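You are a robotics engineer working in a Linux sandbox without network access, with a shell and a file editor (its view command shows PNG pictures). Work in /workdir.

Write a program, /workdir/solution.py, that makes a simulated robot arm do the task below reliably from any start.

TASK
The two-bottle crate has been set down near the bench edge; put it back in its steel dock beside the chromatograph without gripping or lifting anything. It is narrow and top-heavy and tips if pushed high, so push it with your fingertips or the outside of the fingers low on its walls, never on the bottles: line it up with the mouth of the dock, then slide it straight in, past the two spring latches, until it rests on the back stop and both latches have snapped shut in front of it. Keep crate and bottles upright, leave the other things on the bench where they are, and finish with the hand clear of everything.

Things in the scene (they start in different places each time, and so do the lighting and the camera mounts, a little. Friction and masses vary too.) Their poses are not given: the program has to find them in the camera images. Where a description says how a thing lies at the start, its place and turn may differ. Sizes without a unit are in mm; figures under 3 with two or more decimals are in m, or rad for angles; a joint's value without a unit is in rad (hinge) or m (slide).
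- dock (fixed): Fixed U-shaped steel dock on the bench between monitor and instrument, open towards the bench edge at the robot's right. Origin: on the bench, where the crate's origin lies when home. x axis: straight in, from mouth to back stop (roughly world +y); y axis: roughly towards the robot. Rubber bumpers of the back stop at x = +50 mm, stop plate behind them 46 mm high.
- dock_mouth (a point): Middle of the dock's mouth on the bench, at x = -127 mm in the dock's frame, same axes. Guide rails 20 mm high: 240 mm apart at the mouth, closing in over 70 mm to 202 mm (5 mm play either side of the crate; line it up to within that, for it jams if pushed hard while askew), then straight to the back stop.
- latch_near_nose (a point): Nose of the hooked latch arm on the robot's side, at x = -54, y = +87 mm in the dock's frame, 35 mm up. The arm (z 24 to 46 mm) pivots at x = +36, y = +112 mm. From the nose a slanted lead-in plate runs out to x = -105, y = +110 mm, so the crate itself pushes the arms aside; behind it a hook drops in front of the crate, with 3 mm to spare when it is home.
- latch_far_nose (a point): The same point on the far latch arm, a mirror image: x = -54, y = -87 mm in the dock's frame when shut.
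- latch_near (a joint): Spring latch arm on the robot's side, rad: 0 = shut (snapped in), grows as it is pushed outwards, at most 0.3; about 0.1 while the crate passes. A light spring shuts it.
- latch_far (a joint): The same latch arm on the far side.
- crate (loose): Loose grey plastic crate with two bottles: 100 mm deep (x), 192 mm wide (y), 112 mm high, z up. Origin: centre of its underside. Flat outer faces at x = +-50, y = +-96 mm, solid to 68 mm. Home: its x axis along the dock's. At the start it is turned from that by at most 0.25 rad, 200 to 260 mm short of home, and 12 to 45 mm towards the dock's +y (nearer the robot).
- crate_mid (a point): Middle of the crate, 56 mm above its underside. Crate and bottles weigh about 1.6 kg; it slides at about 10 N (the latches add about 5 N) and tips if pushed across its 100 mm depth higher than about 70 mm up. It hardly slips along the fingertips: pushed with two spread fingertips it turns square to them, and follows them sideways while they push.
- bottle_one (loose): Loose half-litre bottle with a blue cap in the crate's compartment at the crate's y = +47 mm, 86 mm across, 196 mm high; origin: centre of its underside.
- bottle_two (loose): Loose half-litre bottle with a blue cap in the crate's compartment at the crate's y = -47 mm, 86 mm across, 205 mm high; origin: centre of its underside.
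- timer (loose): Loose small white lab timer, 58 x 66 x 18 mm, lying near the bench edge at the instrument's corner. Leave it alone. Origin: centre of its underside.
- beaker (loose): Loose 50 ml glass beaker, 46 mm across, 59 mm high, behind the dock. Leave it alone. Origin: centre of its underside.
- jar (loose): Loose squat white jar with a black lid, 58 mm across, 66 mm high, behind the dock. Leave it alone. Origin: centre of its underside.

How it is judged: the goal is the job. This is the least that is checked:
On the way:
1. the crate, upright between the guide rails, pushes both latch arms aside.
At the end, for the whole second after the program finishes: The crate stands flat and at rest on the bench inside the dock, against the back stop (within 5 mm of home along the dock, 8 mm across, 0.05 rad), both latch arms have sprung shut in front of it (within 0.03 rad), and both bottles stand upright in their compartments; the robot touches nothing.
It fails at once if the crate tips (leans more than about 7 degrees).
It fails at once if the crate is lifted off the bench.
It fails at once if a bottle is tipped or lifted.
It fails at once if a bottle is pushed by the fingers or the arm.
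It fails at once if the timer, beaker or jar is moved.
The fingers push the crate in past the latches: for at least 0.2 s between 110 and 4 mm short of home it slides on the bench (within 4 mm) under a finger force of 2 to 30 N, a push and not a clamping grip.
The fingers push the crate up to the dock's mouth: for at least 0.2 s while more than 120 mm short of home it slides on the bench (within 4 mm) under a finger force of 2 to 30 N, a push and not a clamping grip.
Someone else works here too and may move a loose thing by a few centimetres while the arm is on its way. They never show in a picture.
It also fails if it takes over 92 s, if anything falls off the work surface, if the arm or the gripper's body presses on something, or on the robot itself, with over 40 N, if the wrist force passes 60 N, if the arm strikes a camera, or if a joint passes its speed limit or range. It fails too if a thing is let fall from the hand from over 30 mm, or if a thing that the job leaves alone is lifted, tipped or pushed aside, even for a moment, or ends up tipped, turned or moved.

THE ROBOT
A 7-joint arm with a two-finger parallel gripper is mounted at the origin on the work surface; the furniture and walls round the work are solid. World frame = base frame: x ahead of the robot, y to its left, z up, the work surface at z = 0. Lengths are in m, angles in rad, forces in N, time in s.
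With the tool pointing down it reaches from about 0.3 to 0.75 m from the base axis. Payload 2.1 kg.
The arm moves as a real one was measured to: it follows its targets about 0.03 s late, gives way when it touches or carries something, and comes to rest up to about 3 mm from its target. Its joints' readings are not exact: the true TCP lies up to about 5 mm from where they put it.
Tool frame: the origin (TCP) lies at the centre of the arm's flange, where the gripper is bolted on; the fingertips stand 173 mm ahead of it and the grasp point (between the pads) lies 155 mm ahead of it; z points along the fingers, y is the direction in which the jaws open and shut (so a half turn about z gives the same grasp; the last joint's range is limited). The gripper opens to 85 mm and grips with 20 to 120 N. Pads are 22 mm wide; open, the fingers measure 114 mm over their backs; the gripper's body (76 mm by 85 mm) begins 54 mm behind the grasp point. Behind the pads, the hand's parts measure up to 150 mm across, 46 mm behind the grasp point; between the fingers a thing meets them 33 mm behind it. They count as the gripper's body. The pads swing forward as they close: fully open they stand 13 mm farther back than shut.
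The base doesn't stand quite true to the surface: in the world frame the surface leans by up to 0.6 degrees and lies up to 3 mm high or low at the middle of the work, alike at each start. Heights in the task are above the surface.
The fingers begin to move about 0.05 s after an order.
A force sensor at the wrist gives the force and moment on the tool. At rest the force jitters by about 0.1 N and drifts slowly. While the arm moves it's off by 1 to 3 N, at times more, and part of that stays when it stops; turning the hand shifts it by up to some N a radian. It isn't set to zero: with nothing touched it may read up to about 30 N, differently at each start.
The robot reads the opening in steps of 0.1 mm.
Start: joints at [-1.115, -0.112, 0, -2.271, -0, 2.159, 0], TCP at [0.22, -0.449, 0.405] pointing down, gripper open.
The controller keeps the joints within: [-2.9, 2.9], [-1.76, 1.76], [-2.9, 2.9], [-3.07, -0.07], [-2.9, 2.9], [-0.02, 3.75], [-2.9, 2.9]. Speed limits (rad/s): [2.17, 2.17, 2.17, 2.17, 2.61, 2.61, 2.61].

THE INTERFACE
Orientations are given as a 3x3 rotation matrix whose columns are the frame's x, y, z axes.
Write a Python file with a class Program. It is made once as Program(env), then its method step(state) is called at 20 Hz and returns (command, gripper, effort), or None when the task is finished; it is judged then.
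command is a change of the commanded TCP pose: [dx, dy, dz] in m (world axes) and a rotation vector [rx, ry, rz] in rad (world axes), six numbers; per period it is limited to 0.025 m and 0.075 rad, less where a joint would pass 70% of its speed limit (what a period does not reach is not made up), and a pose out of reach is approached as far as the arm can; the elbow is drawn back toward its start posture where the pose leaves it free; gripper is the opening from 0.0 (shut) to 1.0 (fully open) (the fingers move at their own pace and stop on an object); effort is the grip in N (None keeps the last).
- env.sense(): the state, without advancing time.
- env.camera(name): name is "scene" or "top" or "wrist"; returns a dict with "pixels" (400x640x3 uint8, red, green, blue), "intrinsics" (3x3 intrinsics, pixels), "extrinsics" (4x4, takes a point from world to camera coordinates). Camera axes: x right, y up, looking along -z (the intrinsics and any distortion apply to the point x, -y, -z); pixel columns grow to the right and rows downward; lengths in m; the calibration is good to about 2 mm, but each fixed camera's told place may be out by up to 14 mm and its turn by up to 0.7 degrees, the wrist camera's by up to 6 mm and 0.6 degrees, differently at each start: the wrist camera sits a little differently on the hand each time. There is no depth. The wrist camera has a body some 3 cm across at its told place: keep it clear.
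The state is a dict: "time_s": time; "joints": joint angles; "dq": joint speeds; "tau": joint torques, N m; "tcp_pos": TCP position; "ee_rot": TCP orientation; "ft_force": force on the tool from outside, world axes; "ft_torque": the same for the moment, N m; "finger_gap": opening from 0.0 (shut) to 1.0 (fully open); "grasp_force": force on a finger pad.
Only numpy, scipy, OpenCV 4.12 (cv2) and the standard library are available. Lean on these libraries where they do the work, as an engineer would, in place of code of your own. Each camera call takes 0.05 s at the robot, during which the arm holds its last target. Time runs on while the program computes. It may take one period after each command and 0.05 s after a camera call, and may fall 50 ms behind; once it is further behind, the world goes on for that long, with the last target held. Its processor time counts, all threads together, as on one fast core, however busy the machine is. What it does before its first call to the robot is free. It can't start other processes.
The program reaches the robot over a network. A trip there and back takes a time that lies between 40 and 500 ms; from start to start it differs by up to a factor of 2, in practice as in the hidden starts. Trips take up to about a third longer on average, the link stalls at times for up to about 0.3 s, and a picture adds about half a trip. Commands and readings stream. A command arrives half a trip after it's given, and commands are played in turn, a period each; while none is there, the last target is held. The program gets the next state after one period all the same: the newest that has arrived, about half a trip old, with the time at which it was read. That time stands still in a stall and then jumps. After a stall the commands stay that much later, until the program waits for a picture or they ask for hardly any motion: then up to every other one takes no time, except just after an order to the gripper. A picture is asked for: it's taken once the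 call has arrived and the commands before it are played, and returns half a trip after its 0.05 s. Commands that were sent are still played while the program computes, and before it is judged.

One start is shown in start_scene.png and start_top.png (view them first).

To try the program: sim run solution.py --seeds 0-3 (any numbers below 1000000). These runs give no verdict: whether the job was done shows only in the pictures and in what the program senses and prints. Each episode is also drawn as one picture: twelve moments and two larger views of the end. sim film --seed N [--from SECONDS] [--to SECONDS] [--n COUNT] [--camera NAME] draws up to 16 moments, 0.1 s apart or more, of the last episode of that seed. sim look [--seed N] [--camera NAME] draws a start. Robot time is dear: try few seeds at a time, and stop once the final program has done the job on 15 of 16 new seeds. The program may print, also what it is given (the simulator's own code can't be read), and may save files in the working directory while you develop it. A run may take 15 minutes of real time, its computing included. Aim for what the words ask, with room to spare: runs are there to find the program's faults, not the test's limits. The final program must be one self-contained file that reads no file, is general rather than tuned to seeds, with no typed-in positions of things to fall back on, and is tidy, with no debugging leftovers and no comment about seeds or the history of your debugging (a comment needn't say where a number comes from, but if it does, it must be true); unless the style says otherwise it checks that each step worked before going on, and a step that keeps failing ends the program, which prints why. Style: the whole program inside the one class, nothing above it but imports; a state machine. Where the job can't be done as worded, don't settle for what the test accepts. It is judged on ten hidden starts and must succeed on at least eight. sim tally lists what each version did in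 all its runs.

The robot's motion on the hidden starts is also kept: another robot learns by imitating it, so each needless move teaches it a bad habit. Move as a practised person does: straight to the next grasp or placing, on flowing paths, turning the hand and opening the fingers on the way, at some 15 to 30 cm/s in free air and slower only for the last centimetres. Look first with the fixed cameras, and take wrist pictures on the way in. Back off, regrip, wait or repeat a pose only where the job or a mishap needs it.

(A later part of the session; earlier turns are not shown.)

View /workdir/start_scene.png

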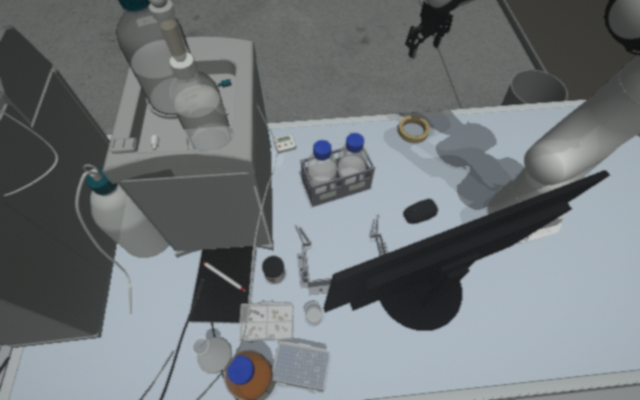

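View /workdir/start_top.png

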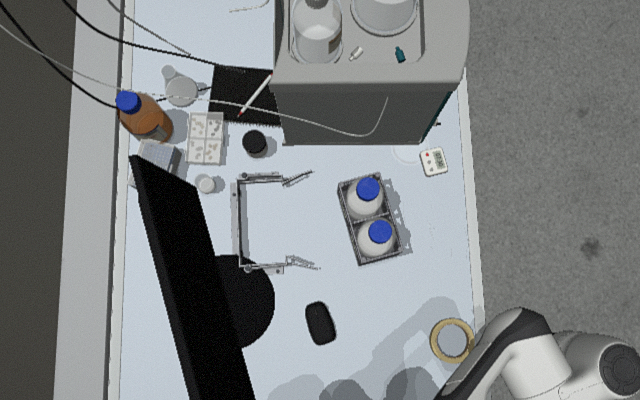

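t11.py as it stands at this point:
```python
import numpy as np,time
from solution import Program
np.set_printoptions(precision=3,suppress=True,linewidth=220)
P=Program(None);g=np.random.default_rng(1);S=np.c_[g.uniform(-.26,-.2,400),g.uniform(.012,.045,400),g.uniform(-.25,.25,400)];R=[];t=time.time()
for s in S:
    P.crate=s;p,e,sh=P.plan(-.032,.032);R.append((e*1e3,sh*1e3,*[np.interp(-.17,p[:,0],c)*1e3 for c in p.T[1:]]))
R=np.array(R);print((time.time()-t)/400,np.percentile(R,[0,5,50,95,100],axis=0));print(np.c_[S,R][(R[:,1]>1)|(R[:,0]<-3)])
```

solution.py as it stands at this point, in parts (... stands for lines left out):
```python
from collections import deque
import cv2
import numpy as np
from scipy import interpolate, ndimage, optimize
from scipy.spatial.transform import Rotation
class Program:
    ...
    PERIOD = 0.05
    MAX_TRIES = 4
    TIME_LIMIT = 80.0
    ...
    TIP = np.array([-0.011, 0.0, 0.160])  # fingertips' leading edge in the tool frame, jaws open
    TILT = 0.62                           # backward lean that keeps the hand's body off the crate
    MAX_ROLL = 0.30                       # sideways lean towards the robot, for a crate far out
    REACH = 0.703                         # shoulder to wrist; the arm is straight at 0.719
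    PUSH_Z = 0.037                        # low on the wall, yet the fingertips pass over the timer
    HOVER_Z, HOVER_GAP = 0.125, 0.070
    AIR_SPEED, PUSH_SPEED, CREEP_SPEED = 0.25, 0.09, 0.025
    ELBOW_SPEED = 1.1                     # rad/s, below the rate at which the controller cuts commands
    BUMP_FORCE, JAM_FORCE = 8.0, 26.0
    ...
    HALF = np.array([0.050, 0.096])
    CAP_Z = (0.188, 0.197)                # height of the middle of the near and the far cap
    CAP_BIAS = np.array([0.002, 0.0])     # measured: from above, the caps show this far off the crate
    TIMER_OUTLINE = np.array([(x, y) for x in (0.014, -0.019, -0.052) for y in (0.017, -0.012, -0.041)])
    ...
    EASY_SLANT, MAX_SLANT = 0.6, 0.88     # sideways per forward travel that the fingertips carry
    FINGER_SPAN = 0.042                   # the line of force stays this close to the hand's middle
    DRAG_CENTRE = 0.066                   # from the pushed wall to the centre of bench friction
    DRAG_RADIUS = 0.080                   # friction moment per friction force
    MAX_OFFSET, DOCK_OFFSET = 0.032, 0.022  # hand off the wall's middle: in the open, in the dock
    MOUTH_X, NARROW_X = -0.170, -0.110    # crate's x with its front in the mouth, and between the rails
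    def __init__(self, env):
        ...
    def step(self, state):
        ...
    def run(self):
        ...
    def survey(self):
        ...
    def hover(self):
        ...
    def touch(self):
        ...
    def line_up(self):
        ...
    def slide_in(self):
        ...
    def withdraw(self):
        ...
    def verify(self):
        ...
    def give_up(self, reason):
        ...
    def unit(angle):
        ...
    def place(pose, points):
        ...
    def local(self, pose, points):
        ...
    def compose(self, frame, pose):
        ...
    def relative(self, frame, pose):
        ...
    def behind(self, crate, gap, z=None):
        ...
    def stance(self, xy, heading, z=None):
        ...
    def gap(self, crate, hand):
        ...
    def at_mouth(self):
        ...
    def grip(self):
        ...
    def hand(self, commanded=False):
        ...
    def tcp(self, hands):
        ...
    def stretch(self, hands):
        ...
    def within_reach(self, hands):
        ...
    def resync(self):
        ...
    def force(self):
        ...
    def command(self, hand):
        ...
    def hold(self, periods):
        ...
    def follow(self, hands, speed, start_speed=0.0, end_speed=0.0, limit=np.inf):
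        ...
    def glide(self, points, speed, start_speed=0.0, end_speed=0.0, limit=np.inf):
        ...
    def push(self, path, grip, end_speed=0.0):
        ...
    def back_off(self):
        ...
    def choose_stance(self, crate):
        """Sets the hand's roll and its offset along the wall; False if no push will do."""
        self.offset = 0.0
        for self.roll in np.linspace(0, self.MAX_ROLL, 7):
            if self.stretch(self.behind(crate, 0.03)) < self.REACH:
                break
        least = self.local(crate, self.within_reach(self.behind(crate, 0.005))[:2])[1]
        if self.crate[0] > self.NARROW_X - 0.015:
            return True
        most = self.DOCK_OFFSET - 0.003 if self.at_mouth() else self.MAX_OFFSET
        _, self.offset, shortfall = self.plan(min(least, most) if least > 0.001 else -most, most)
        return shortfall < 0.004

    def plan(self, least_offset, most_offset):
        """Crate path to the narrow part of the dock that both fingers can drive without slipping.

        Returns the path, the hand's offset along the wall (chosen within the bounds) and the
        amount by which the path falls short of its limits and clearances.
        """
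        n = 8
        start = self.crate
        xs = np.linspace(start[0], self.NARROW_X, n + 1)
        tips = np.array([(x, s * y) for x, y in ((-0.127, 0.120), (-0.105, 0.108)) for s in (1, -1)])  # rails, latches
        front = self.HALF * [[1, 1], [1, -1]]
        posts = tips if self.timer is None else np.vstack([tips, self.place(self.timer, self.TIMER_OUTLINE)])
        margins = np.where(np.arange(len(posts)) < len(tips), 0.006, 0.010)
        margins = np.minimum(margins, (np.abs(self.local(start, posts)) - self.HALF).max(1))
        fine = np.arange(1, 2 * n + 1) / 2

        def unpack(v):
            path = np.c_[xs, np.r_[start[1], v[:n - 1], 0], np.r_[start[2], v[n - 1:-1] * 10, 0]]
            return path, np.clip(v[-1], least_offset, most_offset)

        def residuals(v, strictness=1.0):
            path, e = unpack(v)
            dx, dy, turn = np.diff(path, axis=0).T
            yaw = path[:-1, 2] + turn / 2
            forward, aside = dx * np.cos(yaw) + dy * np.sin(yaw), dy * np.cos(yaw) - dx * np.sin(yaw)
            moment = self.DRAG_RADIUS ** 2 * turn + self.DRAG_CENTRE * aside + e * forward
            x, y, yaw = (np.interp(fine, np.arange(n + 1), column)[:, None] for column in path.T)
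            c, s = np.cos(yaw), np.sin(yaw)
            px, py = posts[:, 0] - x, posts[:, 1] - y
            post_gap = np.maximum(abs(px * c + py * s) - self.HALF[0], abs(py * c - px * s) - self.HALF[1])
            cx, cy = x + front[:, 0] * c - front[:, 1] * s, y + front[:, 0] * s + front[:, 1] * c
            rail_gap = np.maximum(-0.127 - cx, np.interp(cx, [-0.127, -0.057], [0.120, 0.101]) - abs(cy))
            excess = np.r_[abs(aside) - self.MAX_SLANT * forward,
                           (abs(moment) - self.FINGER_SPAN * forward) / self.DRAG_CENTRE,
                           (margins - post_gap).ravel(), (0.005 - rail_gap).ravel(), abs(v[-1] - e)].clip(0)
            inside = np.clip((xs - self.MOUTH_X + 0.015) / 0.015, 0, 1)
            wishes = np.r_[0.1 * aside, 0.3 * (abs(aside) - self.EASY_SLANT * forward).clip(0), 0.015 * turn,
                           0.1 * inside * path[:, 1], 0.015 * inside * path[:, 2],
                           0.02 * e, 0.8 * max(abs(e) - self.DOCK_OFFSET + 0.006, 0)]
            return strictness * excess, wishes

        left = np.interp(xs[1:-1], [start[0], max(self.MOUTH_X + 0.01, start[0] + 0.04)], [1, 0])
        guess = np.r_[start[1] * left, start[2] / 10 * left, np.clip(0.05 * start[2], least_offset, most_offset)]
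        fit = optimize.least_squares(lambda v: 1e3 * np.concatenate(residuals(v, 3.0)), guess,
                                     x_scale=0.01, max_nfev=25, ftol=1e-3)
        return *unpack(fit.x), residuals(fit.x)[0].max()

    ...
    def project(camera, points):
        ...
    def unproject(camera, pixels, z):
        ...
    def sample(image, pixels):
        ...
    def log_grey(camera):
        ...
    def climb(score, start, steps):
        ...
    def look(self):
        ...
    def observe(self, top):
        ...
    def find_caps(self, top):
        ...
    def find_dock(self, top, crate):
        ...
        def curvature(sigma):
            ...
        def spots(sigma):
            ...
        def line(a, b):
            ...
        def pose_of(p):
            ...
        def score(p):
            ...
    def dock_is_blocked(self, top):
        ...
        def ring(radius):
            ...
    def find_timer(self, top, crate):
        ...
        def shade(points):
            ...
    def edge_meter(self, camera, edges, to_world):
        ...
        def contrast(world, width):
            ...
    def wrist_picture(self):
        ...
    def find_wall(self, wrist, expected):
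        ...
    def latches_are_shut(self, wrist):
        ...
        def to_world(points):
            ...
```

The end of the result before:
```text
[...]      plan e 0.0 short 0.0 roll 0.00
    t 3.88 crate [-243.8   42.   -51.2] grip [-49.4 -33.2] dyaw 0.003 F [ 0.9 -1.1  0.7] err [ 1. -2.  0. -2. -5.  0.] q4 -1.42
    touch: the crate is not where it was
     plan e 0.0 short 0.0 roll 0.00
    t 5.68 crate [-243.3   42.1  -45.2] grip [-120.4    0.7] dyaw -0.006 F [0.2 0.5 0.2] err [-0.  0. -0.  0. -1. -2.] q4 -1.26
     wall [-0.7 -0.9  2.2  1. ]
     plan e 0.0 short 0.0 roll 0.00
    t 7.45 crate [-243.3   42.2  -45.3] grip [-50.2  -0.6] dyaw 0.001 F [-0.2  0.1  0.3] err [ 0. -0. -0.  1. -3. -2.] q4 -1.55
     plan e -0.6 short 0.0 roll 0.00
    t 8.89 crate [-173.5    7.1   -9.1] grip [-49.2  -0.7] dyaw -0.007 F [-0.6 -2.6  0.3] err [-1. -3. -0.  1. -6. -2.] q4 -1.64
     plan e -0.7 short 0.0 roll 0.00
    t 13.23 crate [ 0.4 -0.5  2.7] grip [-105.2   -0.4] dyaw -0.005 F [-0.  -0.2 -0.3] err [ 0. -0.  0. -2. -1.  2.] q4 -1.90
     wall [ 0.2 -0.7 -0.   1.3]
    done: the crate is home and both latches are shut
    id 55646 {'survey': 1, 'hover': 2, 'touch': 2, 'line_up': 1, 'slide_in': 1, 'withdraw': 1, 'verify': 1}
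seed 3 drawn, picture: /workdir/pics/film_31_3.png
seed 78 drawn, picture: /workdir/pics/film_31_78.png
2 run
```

```bash
cd /workdir; cat > kn.py <<'E'
import pickle,numpy as np,glob
for f in sorted(glob.glob('d/r_*.pkl')):
    r=pickle.load(open(f,'rb'));d=r['dock']
    if len(r['trace'])<20: continue
    T=[x for x in r['trace'] if x['n']>2];x=np.array([(t['hand'][:2]-d[:2])@[np.cos(d[2]),np.sin(d[2])]+.05 for t in T]);F=np.array([np.linalg.norm(t['F']) for t in T]);z=np.array([t['hand'][2] for t in T])<.06
    print(f,'max/median F by crate x:',[(round(F[m].max(),1),round(np.median(F[m]),1)) if (m:=z&(x>a)&(x<=b)).any() else None for a,b in((-.27,-.175),(-.175,-.13),(-.13,-.09),(-.09,-.008),(-.008,.02))])
E
python3 kn.py | sed 's/np.float64//g'
cat ed1.py > ed.py; cat >> ed.py <<'E'
rep('''        most = self.DOCK_OFFSET - 0.003 if self.at_mouth() else self.MAX_OFFSET
        _, self.offset, shortfall = self.plan(min(least, most) if least > 0.001 else -most, most)
''','''
        def trial(most):
            return self.plan(min(least, most) if least > 0.001 else -most, most)[1:]

        self.offset, shortfall = trial(max(self.DOCK_OFFSET - 0.003, min(least, self.MAX_OFFSET)))
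        if shortfall > 0.002 and not self.at_mouth():
            # Further out the fingers steer harder, but must be set anew before they enter the dock.
            wide_offset, wide_shortfall = trial(self.MAX_OFFSET)
            if wide_shortfall < shortfall - 0.0005:
                self.offset, shortfall = wide_offset, wide_shortfall
''')
rep("0.02 * e, 0.8 * max(abs(e) - self.DOCK_OFFSET + 0.006, 0)]","0.03 * e]")
open('solution.py','w').write(s)
E
python3 ed.py; cat > t11.py <<'E'
import numpy as np,time
from solution import Program
np.set_printoptions(precision=3,suppress=True,linewidth=220)
P=Program(None);P.dock=np.array([.52,.05,1.57]);g=np.random.default_rng(1);S=np.c_[g.uniform(-.26,-.2,600),g.uniform(.012,.045,600),g.uniform(-.25,.25,600)];R=[];t=time.time()
S=np.r_[S,[[-.2076,.046,.16],[-.2013,.0378,.233],[-.2,.046,-.25],[-.2,.046,.25],[-.2,.046,0]]]
for s in S:
    P.crate=s;ok=P.choose_stance(P.compose(P.dock,s));R.append((P.offset*1e3,P.plan(P.offset,P.offset)[2]*1e3,ok))
R=np.array(R);print(np.c_[S,R][(R[:,1]>1.5)|(abs(R[:,0])>20)])
E
OMP_NUM_THREADS=1 python3 t11.py
```

```text
d/r_29847.pkl max/median F by crate x: [((7.4), (1.6)), ((7.8), (4.3)), ((10.2), (6.6)), ((7.3), (6.1)), ((19.5), (9.3))]
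d/r_39059.pkl max/median F by crate x: [((6.7), (5.0)), ((7.8), (5.3)), ((9.7), (7.4)), ((7.7), (6.3)), ((16.8), (7.4))]
d/r_55646.pkl max/median F by crate x: [((8.0), (1.7)), ((7.1), (4.5)), ((8.3), (5.8)), ((6.4), (4.7)), ((17.2), (6.0))]
d/r_66570.pkl max/median F by crate x: [((6.7), (2.1)), ((7.8), (4.0)), ((6.2), (5.3)), ((5.2), (4.1)), ((18.0), (9.8))]
d/r_66754.pkl max/median F by crate x: [((4.8), (2.3)), ((6.7), (4.6)), ((8.8), (6.2)), ((6.2), (4.4)), ((15.8), (8.2))]
d/r_68208.pkl max/median F by crate x: [((7.4), (1.5)), ((8.1), (4.7)), ((10.0), (7.3)), ((7.4), (6.4)), ((17.8), (8.3))]
[[-0.203  0.043  0.134 32.     1.174  1.   ]
 [-0.202  0.04   0.2   32.     0.824  1.   ]
 [-0.201  0.044 -0.132 19.     1.783  1.   ]
 [-0.202  0.036  0.23  32.     0.173  1.   ]
 [-0.203  0.034  0.204 19.     1.731  1.   ]
 [-0.205  0.043  0.205 32.     3.31   1.   ]
 [-0.202  0.043  0.121 32.     1.182  1.   ]
 [-0.206  0.038  0.24  32.     0.678  1.   ]
 [-0.2    0.038  0.241 32.     1.272  1.   ]
 [-0.21   0.041  0.247 32.     0.898  1.   ]
 [-0.211  0.04   0.228 32.     0.186  1.   ]
 [-0.208  0.046  0.16  32.     2.226  1.   ]
 [-0.201  0.038  0.233 32.     0.754  1.   ]
 [-0.2    0.046 -0.25  19.     2.235  1.   ]
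 [-0.2    0.046  0.25  32.     6.526  0.   ]
 [-0.2    0.046  0.    19.     2.716  1.   ]]
```

```bash
cd /workdir; sed -i 's/max_nfev=25, ftol=1e-3/max_nfev=40, ftol=3e-4/; s/return shortfall < 0.004/return shortfall < 0.006/' solution.py; OMP_NUM_THREADS=1 python3 t11.py | tail -8; sed -n '/def glide/,/def residuals/p' solution.py; python3 -m pyflakes solution.py 2>/dev/null; awk 'length>120' solution.py; sim run solution.py --seeds 1000-1007
```

```text
 [-0.2    0.038  0.241 32.     1.272  1.   ]
 [-0.21   0.041  0.247 32.     0.898  1.   ]
 [-0.211  0.04   0.228 32.     0.186  1.   ]
 [-0.208  0.046  0.16  32.     2.226  1.   ]
 [-0.201  0.038  0.233 32.     0.754  1.   ]
 [-0.2    0.046 -0.25  19.     2.235  1.   ]
 [-0.2    0.046  0.25  32.     6.526  1.   ]
 [-0.2    0.046  0.    19.     2.716  1.   ]]
    def glide(self, points, speed, start_speed=0.0, end_speed=0.0, limit=np.inf):
        """Follows the Bezier curve from the commanded pose by the given control points."""
        control = np.vstack([self.hand(commanded=True), *points])
        curve = interpolate.BPoly(control[:, None], [0, 1])(np.linspace(0, 1, 40))
        return (yield from self.follow(self.within_reach(curve), speed, start_speed, end_speed, limit))

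    def push(self, path, grip, end_speed=0.0):
        """Moves the fingertips with a crate that follows a path in the dock's frame."""
        x = np.linspace(path[0][0], path[-1][0], 60)
        crates = [self.compose(self.dock, c) for c in interpolate.PchipInterpolator(path[:, 0], path)(x)]
        hands = np.array([self.stance(self.place(c, grip), c[2]) for c in crates])
        lead = self.hand(commanded=True) - hands[0]
        give = np.r_[self.unit(self.dock[2]), np.zeros(4)]
        give *= np.clip(lead @ give, 0, 0.008)  # the arm yields by this much for as long as it pushes
        fade = np.clip(1 - (x - x[0]) / min(0.02, x[-1] - x[0]), 0, 1)
        hands += give + (lead - give) * fade[:, None]
        return (yield from self.follow(hands, self.PUSH_SPEED, 0.0, end_speed, self.JAM_FORCE))

    def back_off(self):
        """Draws the fingers straight back from the wall and up."""
        back = self.hand(commanded=True)
        back[:2] -= self.HOVER_GAP * self.unit(back[3])
        up = self.stance(back[:2], back[3], self.HOVER_Z)
        yield from self.glide([back, up], 0.18)

    # ------------------------------------------------------------------ push planning

    def choose_stance(self, crate):
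        """Sets the hand's roll and its offset along the wall; False if no push will do."""
        self.offset = 0.0
        for self.roll in np.linspace(0, self.MAX_ROLL, 7):
            if self.stretch(self.behind(crate, 0.03)) < self.REACH:
                break
        least = self.local(crate, self.within_reach(self.behind(crate, 0.005))[:2])[1]
        if self.crate[0] > self.NARROW_X - 0.015:
            return True

        def trial(most):
            return self.plan(min(least, most) if least > 0.001 else -most, most)[1:]

        self.offset, shortfall = trial(max(self.DOCK_OFFSET - 0.003, min(least, self.MAX_OFFSET)))
        if shortfall > 0.002 and not self.at_mouth():
            # Further out the fingers steer harder, but must be set anew before they enter the dock.
            wide_offset, wide_shortfall = trial(self.MAX_OFFSET)
            if wide_shortfall < shortfall - 0.0005:
                self.offset, shortfall = wide_offset, wide_shortfall
        return shortfall < 0.006

    def plan(self, least_offset, most_offset):
        """Crate path to the narrow part of the dock that both fingers can drive without slipping.

        Returns the path, the hand's offset along the wall (chosen within the bounds) and the
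        amount by which the path falls short of its limits and clearances.
        """
        n = 8
        start = self.crate
        xs = np.linspace(start[0], self.NARROW_X, n + 1)
        tips = np.array([(x, s * y) for x, y in ((-0.127, 0.120), (-0.105, 0.108)) for s in (1, -1)])  # rails, latches
        front = self.HALF * [[1, 1], [1, -1]]
        posts = tips if self.timer is None else np.vstack([tips, self.place(self.timer, self.TIMER_OUTLINE)])
        margins = np.where(np.arange(len(posts)) < len(tips), 0.006, 0.010)
        margins = np.minimum(margins, (np.abs(self.local(start, posts)) - self.HALF).max(1))
        fine = np.arange(1, 2 * n + 1) / 2

        def unpack(v):
            path = np.c_[xs, np.r_[start[1], v[:n - 1], 0], np.r_[start[2], v[n - 1:-1] * 10, 0]]
            return path, np.clip(v[-1], least_offset, most_offset)

        def residuals(v, strictness=1.0):
seed 1000: ran (12.12 s, 0.2 s of it while the program computed)
  peaks (forces smoothed over 0.04 s; joint_speed as a share of its limit): {'wrist_N': 17.04, 'joint_speed': 0.3}
  printed:
    done: the crate is home and both latches are shut
seed 1001: ran (11.78 s, 0.19 s of it while the program computed)
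  peaks (forces smoothed over 0.04 s; joint_speed as a share of its limit): {'wrist_N': 21.63, 'joint_speed': 0.26}
  printed:
    done: the crate is home and both latches are shut
seed 1002: ran (10.99 s, 0.18 s of it while the program computed)
  peaks (forces smoothed over 0.04 s; joint_speed as a share of its limit): {'wrist_N': 16.28, 'joint_speed': 0.27}
  printed:
    done: the crate is home and both latches are shut
seed 1003: ran (11.22 s, 0.21 s of it while the program computed)
  peaks (forces smoothed over 0.04 s; joint_speed as a share of its limit): {'wrist_N': 16.8, 'joint_speed': 0.25}
  printed:
    done: the crate is home and both latches are shut
seed 1004: ran (11.31 s, 0.21 s of it while the program computed)
  peaks (forces smoothed over 0.04 s; joint_speed as a share of its limit): {'wrist_N': 14.65, 'joint_speed': 0.51}
  printed:
    done: the crate is home and both latches are shut
seed 1005: ran (11.82 s, 0.22 s of it while the program computed)
  peaks (forces smoothed over 0.04 s; joint_speed as a share of its limit): {'wrist_N': 17.0, 'joint_speed': 0.33}
  printed:
    done: the crate is home and both latches are shut
seed 1006: ran (11.81 s, 0.17 s of it while the program computed)
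  peaks (forces smoothed over 0.04 s; joint_speed as a share of its limit): {'wrist_N': 16.14, 'joint_speed': 0.41}
  printed:
    done: the crate is home and both latches are shut
seed 1007: ran (10.95 s, 0.21 s of it while the program computed)
  peaks (forces smoothed over 0.04 s; joint_speed as a share of its limit): {'wrist_N': 16.87, 'joint_speed': 0.43}
  printed:
    done: the crate is home and both latches are shut
seed 1000 drawn, picture: /workdir/pics/film_39_1000.png
seed 1001 drawn, picture: /workdir/pics/film_39_1001.png
seed 1002 drawn, picture: /workdir/pics/film_39_1002.png
seed 1003 drawn, picture: /workdir/pics/film_39_1003.png
seed 1004 drawn, picture: /workdir/pics/film_39_1004.png
seed 1005 drawn, picture: /workdir/pics/film_39_1005.png
seed 1006 drawn, picture: /workdir/pics/film_39_1006.png
seed 1007 drawn, picture: /workdir/pics/film_39_1007.png
8 run
```

```bash
cd /workdir; sim run solution.py --seeds 1008-1015 | grep -v drawn; sim tally | tail -3; python3 -c "
import cv2,glob,numpy as np
F=sorted(glob.glob('pics/film_*_10[01][0-9].png'),key=lambda f:f[-8:]);I=[cv2.imread(f) for f in F];print(len(I),I[0].shape)
I=[cv2.resize(i[675:],None,fx=.8,fy=.8,interpolation=cv2.INTER_AREA) for i in I]
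for n,q in(('a',I[:8]),('b',I[8:])):cv2.imwrite(n+'.png',np.vstack([np.hstack(q[i:i+2]) for i in range(0,8,2)]))"
```

View /workdir/a.png

View /workdir/b.png

```text
seed 1008: ran (11.65 s, 0.22 s of it while the program computed)
  peaks (forces smoothed over 0.04 s; joint_speed as a share of its limit): {'wrist_N': 18.63, 'joint_speed': 0.29}
  printed:
    done: the crate is home and both latches are shut
seed 1009: ran (11.73 s, 0.11 s of it while the program computed)
  peaks (forces smoothed over 0.04 s; joint_speed as a share of its limit): {'wrist_N': 15.99, 'joint_speed': 0.33}
  printed:
    done: the crate is home and both latches are shut
seed 1010: ran (10.91 s, 0.2 s of it while the program computed)
  peaks (forces smoothed over 0.04 s; joint_speed as a share of its limit): {'wrist_N': 15.2, 'joint_speed': 0.29}
  printed:
    done: the crate is home and both latches are shut
seed 1011: ran (12.45 s, 0.19 s of it while the program computed)
  peaks (forces smoothed over 0.04 s; joint_speed as a share of its limit): {'wrist_N': 22.26, 'joint_speed': 0.22}
  printed:
    done: the crate is home and both latches are shut
seed 1012: ran (10.89 s, 0.18 s of it while the program computed)
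  peaks (forces smoothed over 0.04 s; joint_speed as a share of its limit): {'wrist_N': 16.42, 'joint_speed': 0.29}
  printed:
    done: the crate is home and both latches are shut
seed 1013: ran (11.03 s, 0.2 s of it while the program computed)
  peaks (forces smoothed over 0.04 s; joint_speed as a share of its limit): {'wrist_N': 14.79, 'joint_speed': 0.48}
  printed:
    done: the crate is home and both latches are shut
seed 1014: ran (12.28 s, 0.26 s of it while the program computed)
  peaks (forces smoothed over 0.04 s; joint_speed as a share of its limit): {'wrist_N': 22.3, 'joint_speed': 0.25}
  printed:
    done: the crate is home and both latches are shut
seed 1015: ran (11.34 s, 0.19 s of it while the program computed)
  peaks (forces smoothed over 0.04 s; joint_speed as a share of its limit): {'wrist_N': 15.12, 'joint_speed': 0.27}
  printed:
    done: the crate is home and both latches are shut
8 run
version 9, dev.py: 5 runs, on seeds 13,21,57,63,74; peak wrist force 19 N, highest fall 0 mm, largest shift of a thing to be left alone 0 mm
version 10, exp.py: 2 runs, on seeds 3,78; peak wrist force 18 N, highest fall 0 mm, largest shift of a thing to be left alone 0 mm
version 11, solution.py as it stands: 16 runs, on seeds 1000-1015; peak wrist force 22 N, highest fall 0 mm, largest shift of a thing to be left alone 0 mm
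16 (1125, 1200, 3)
```

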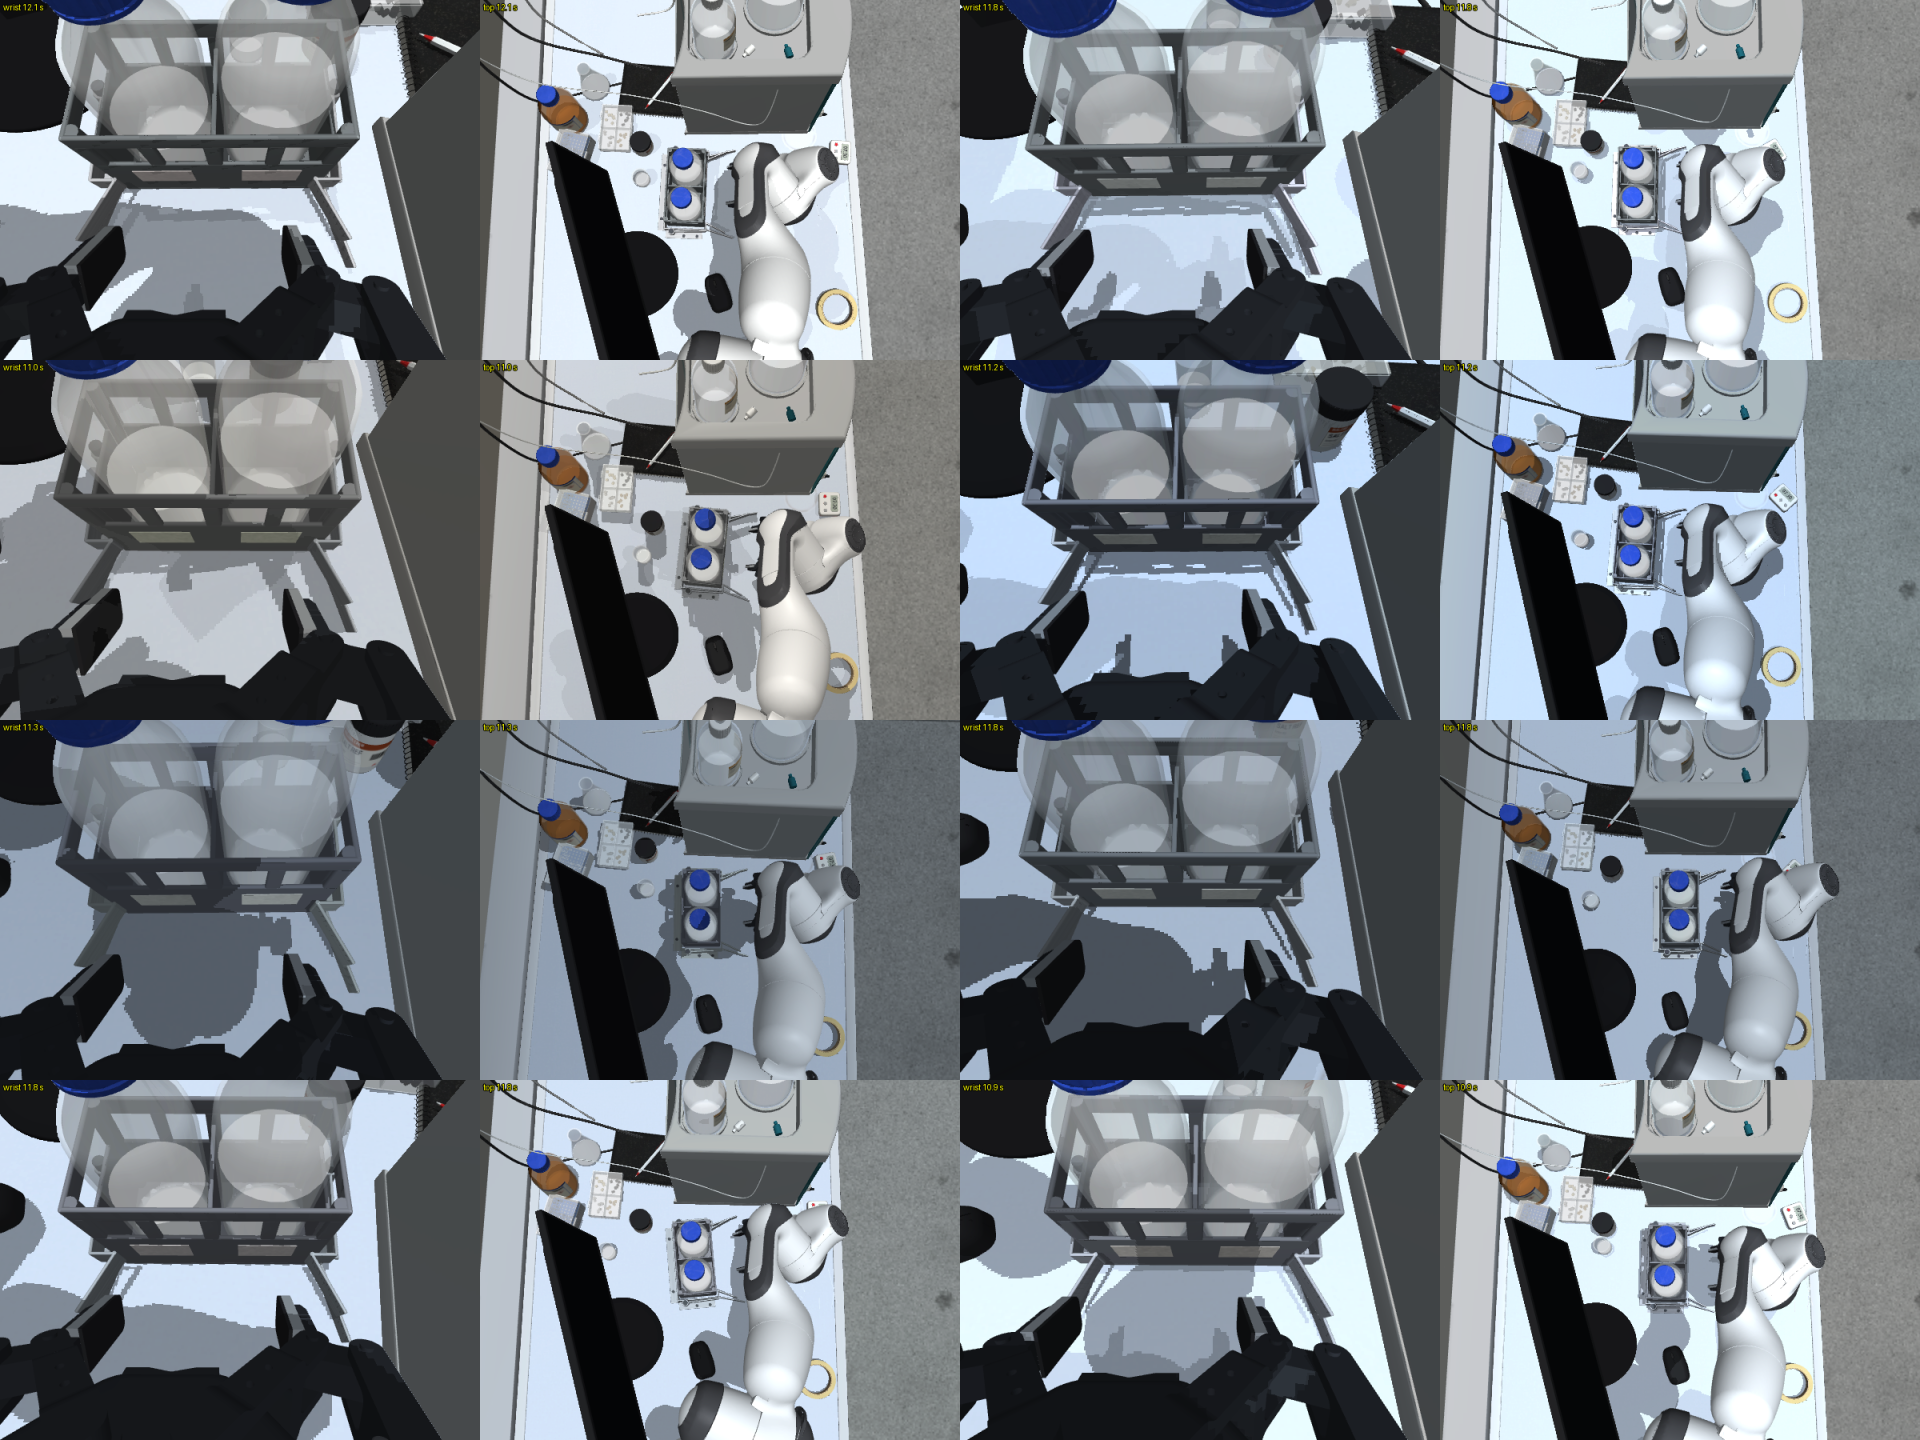

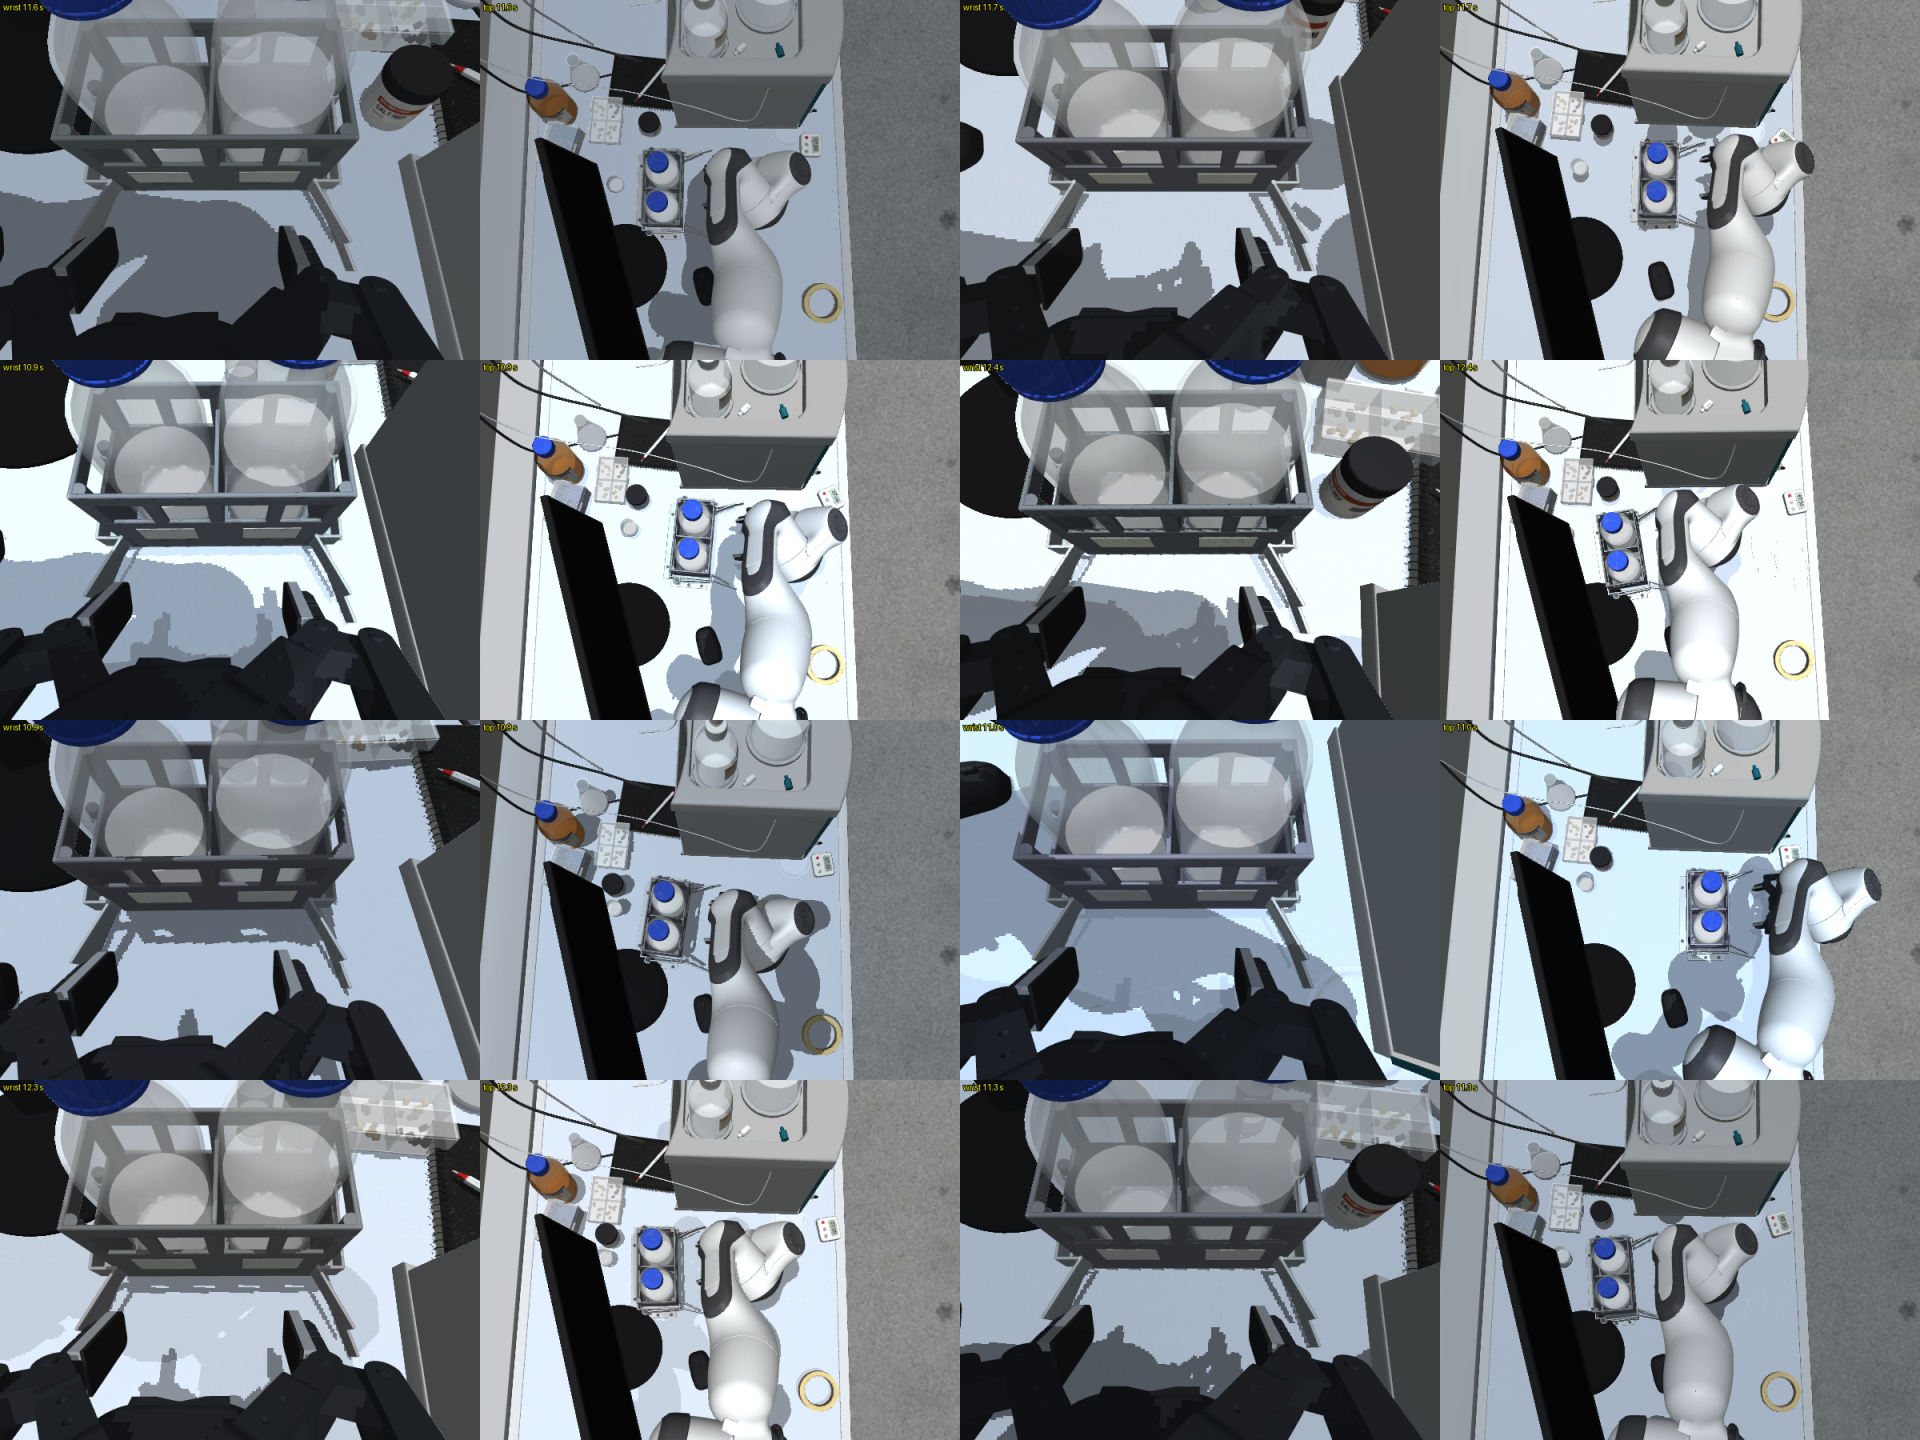

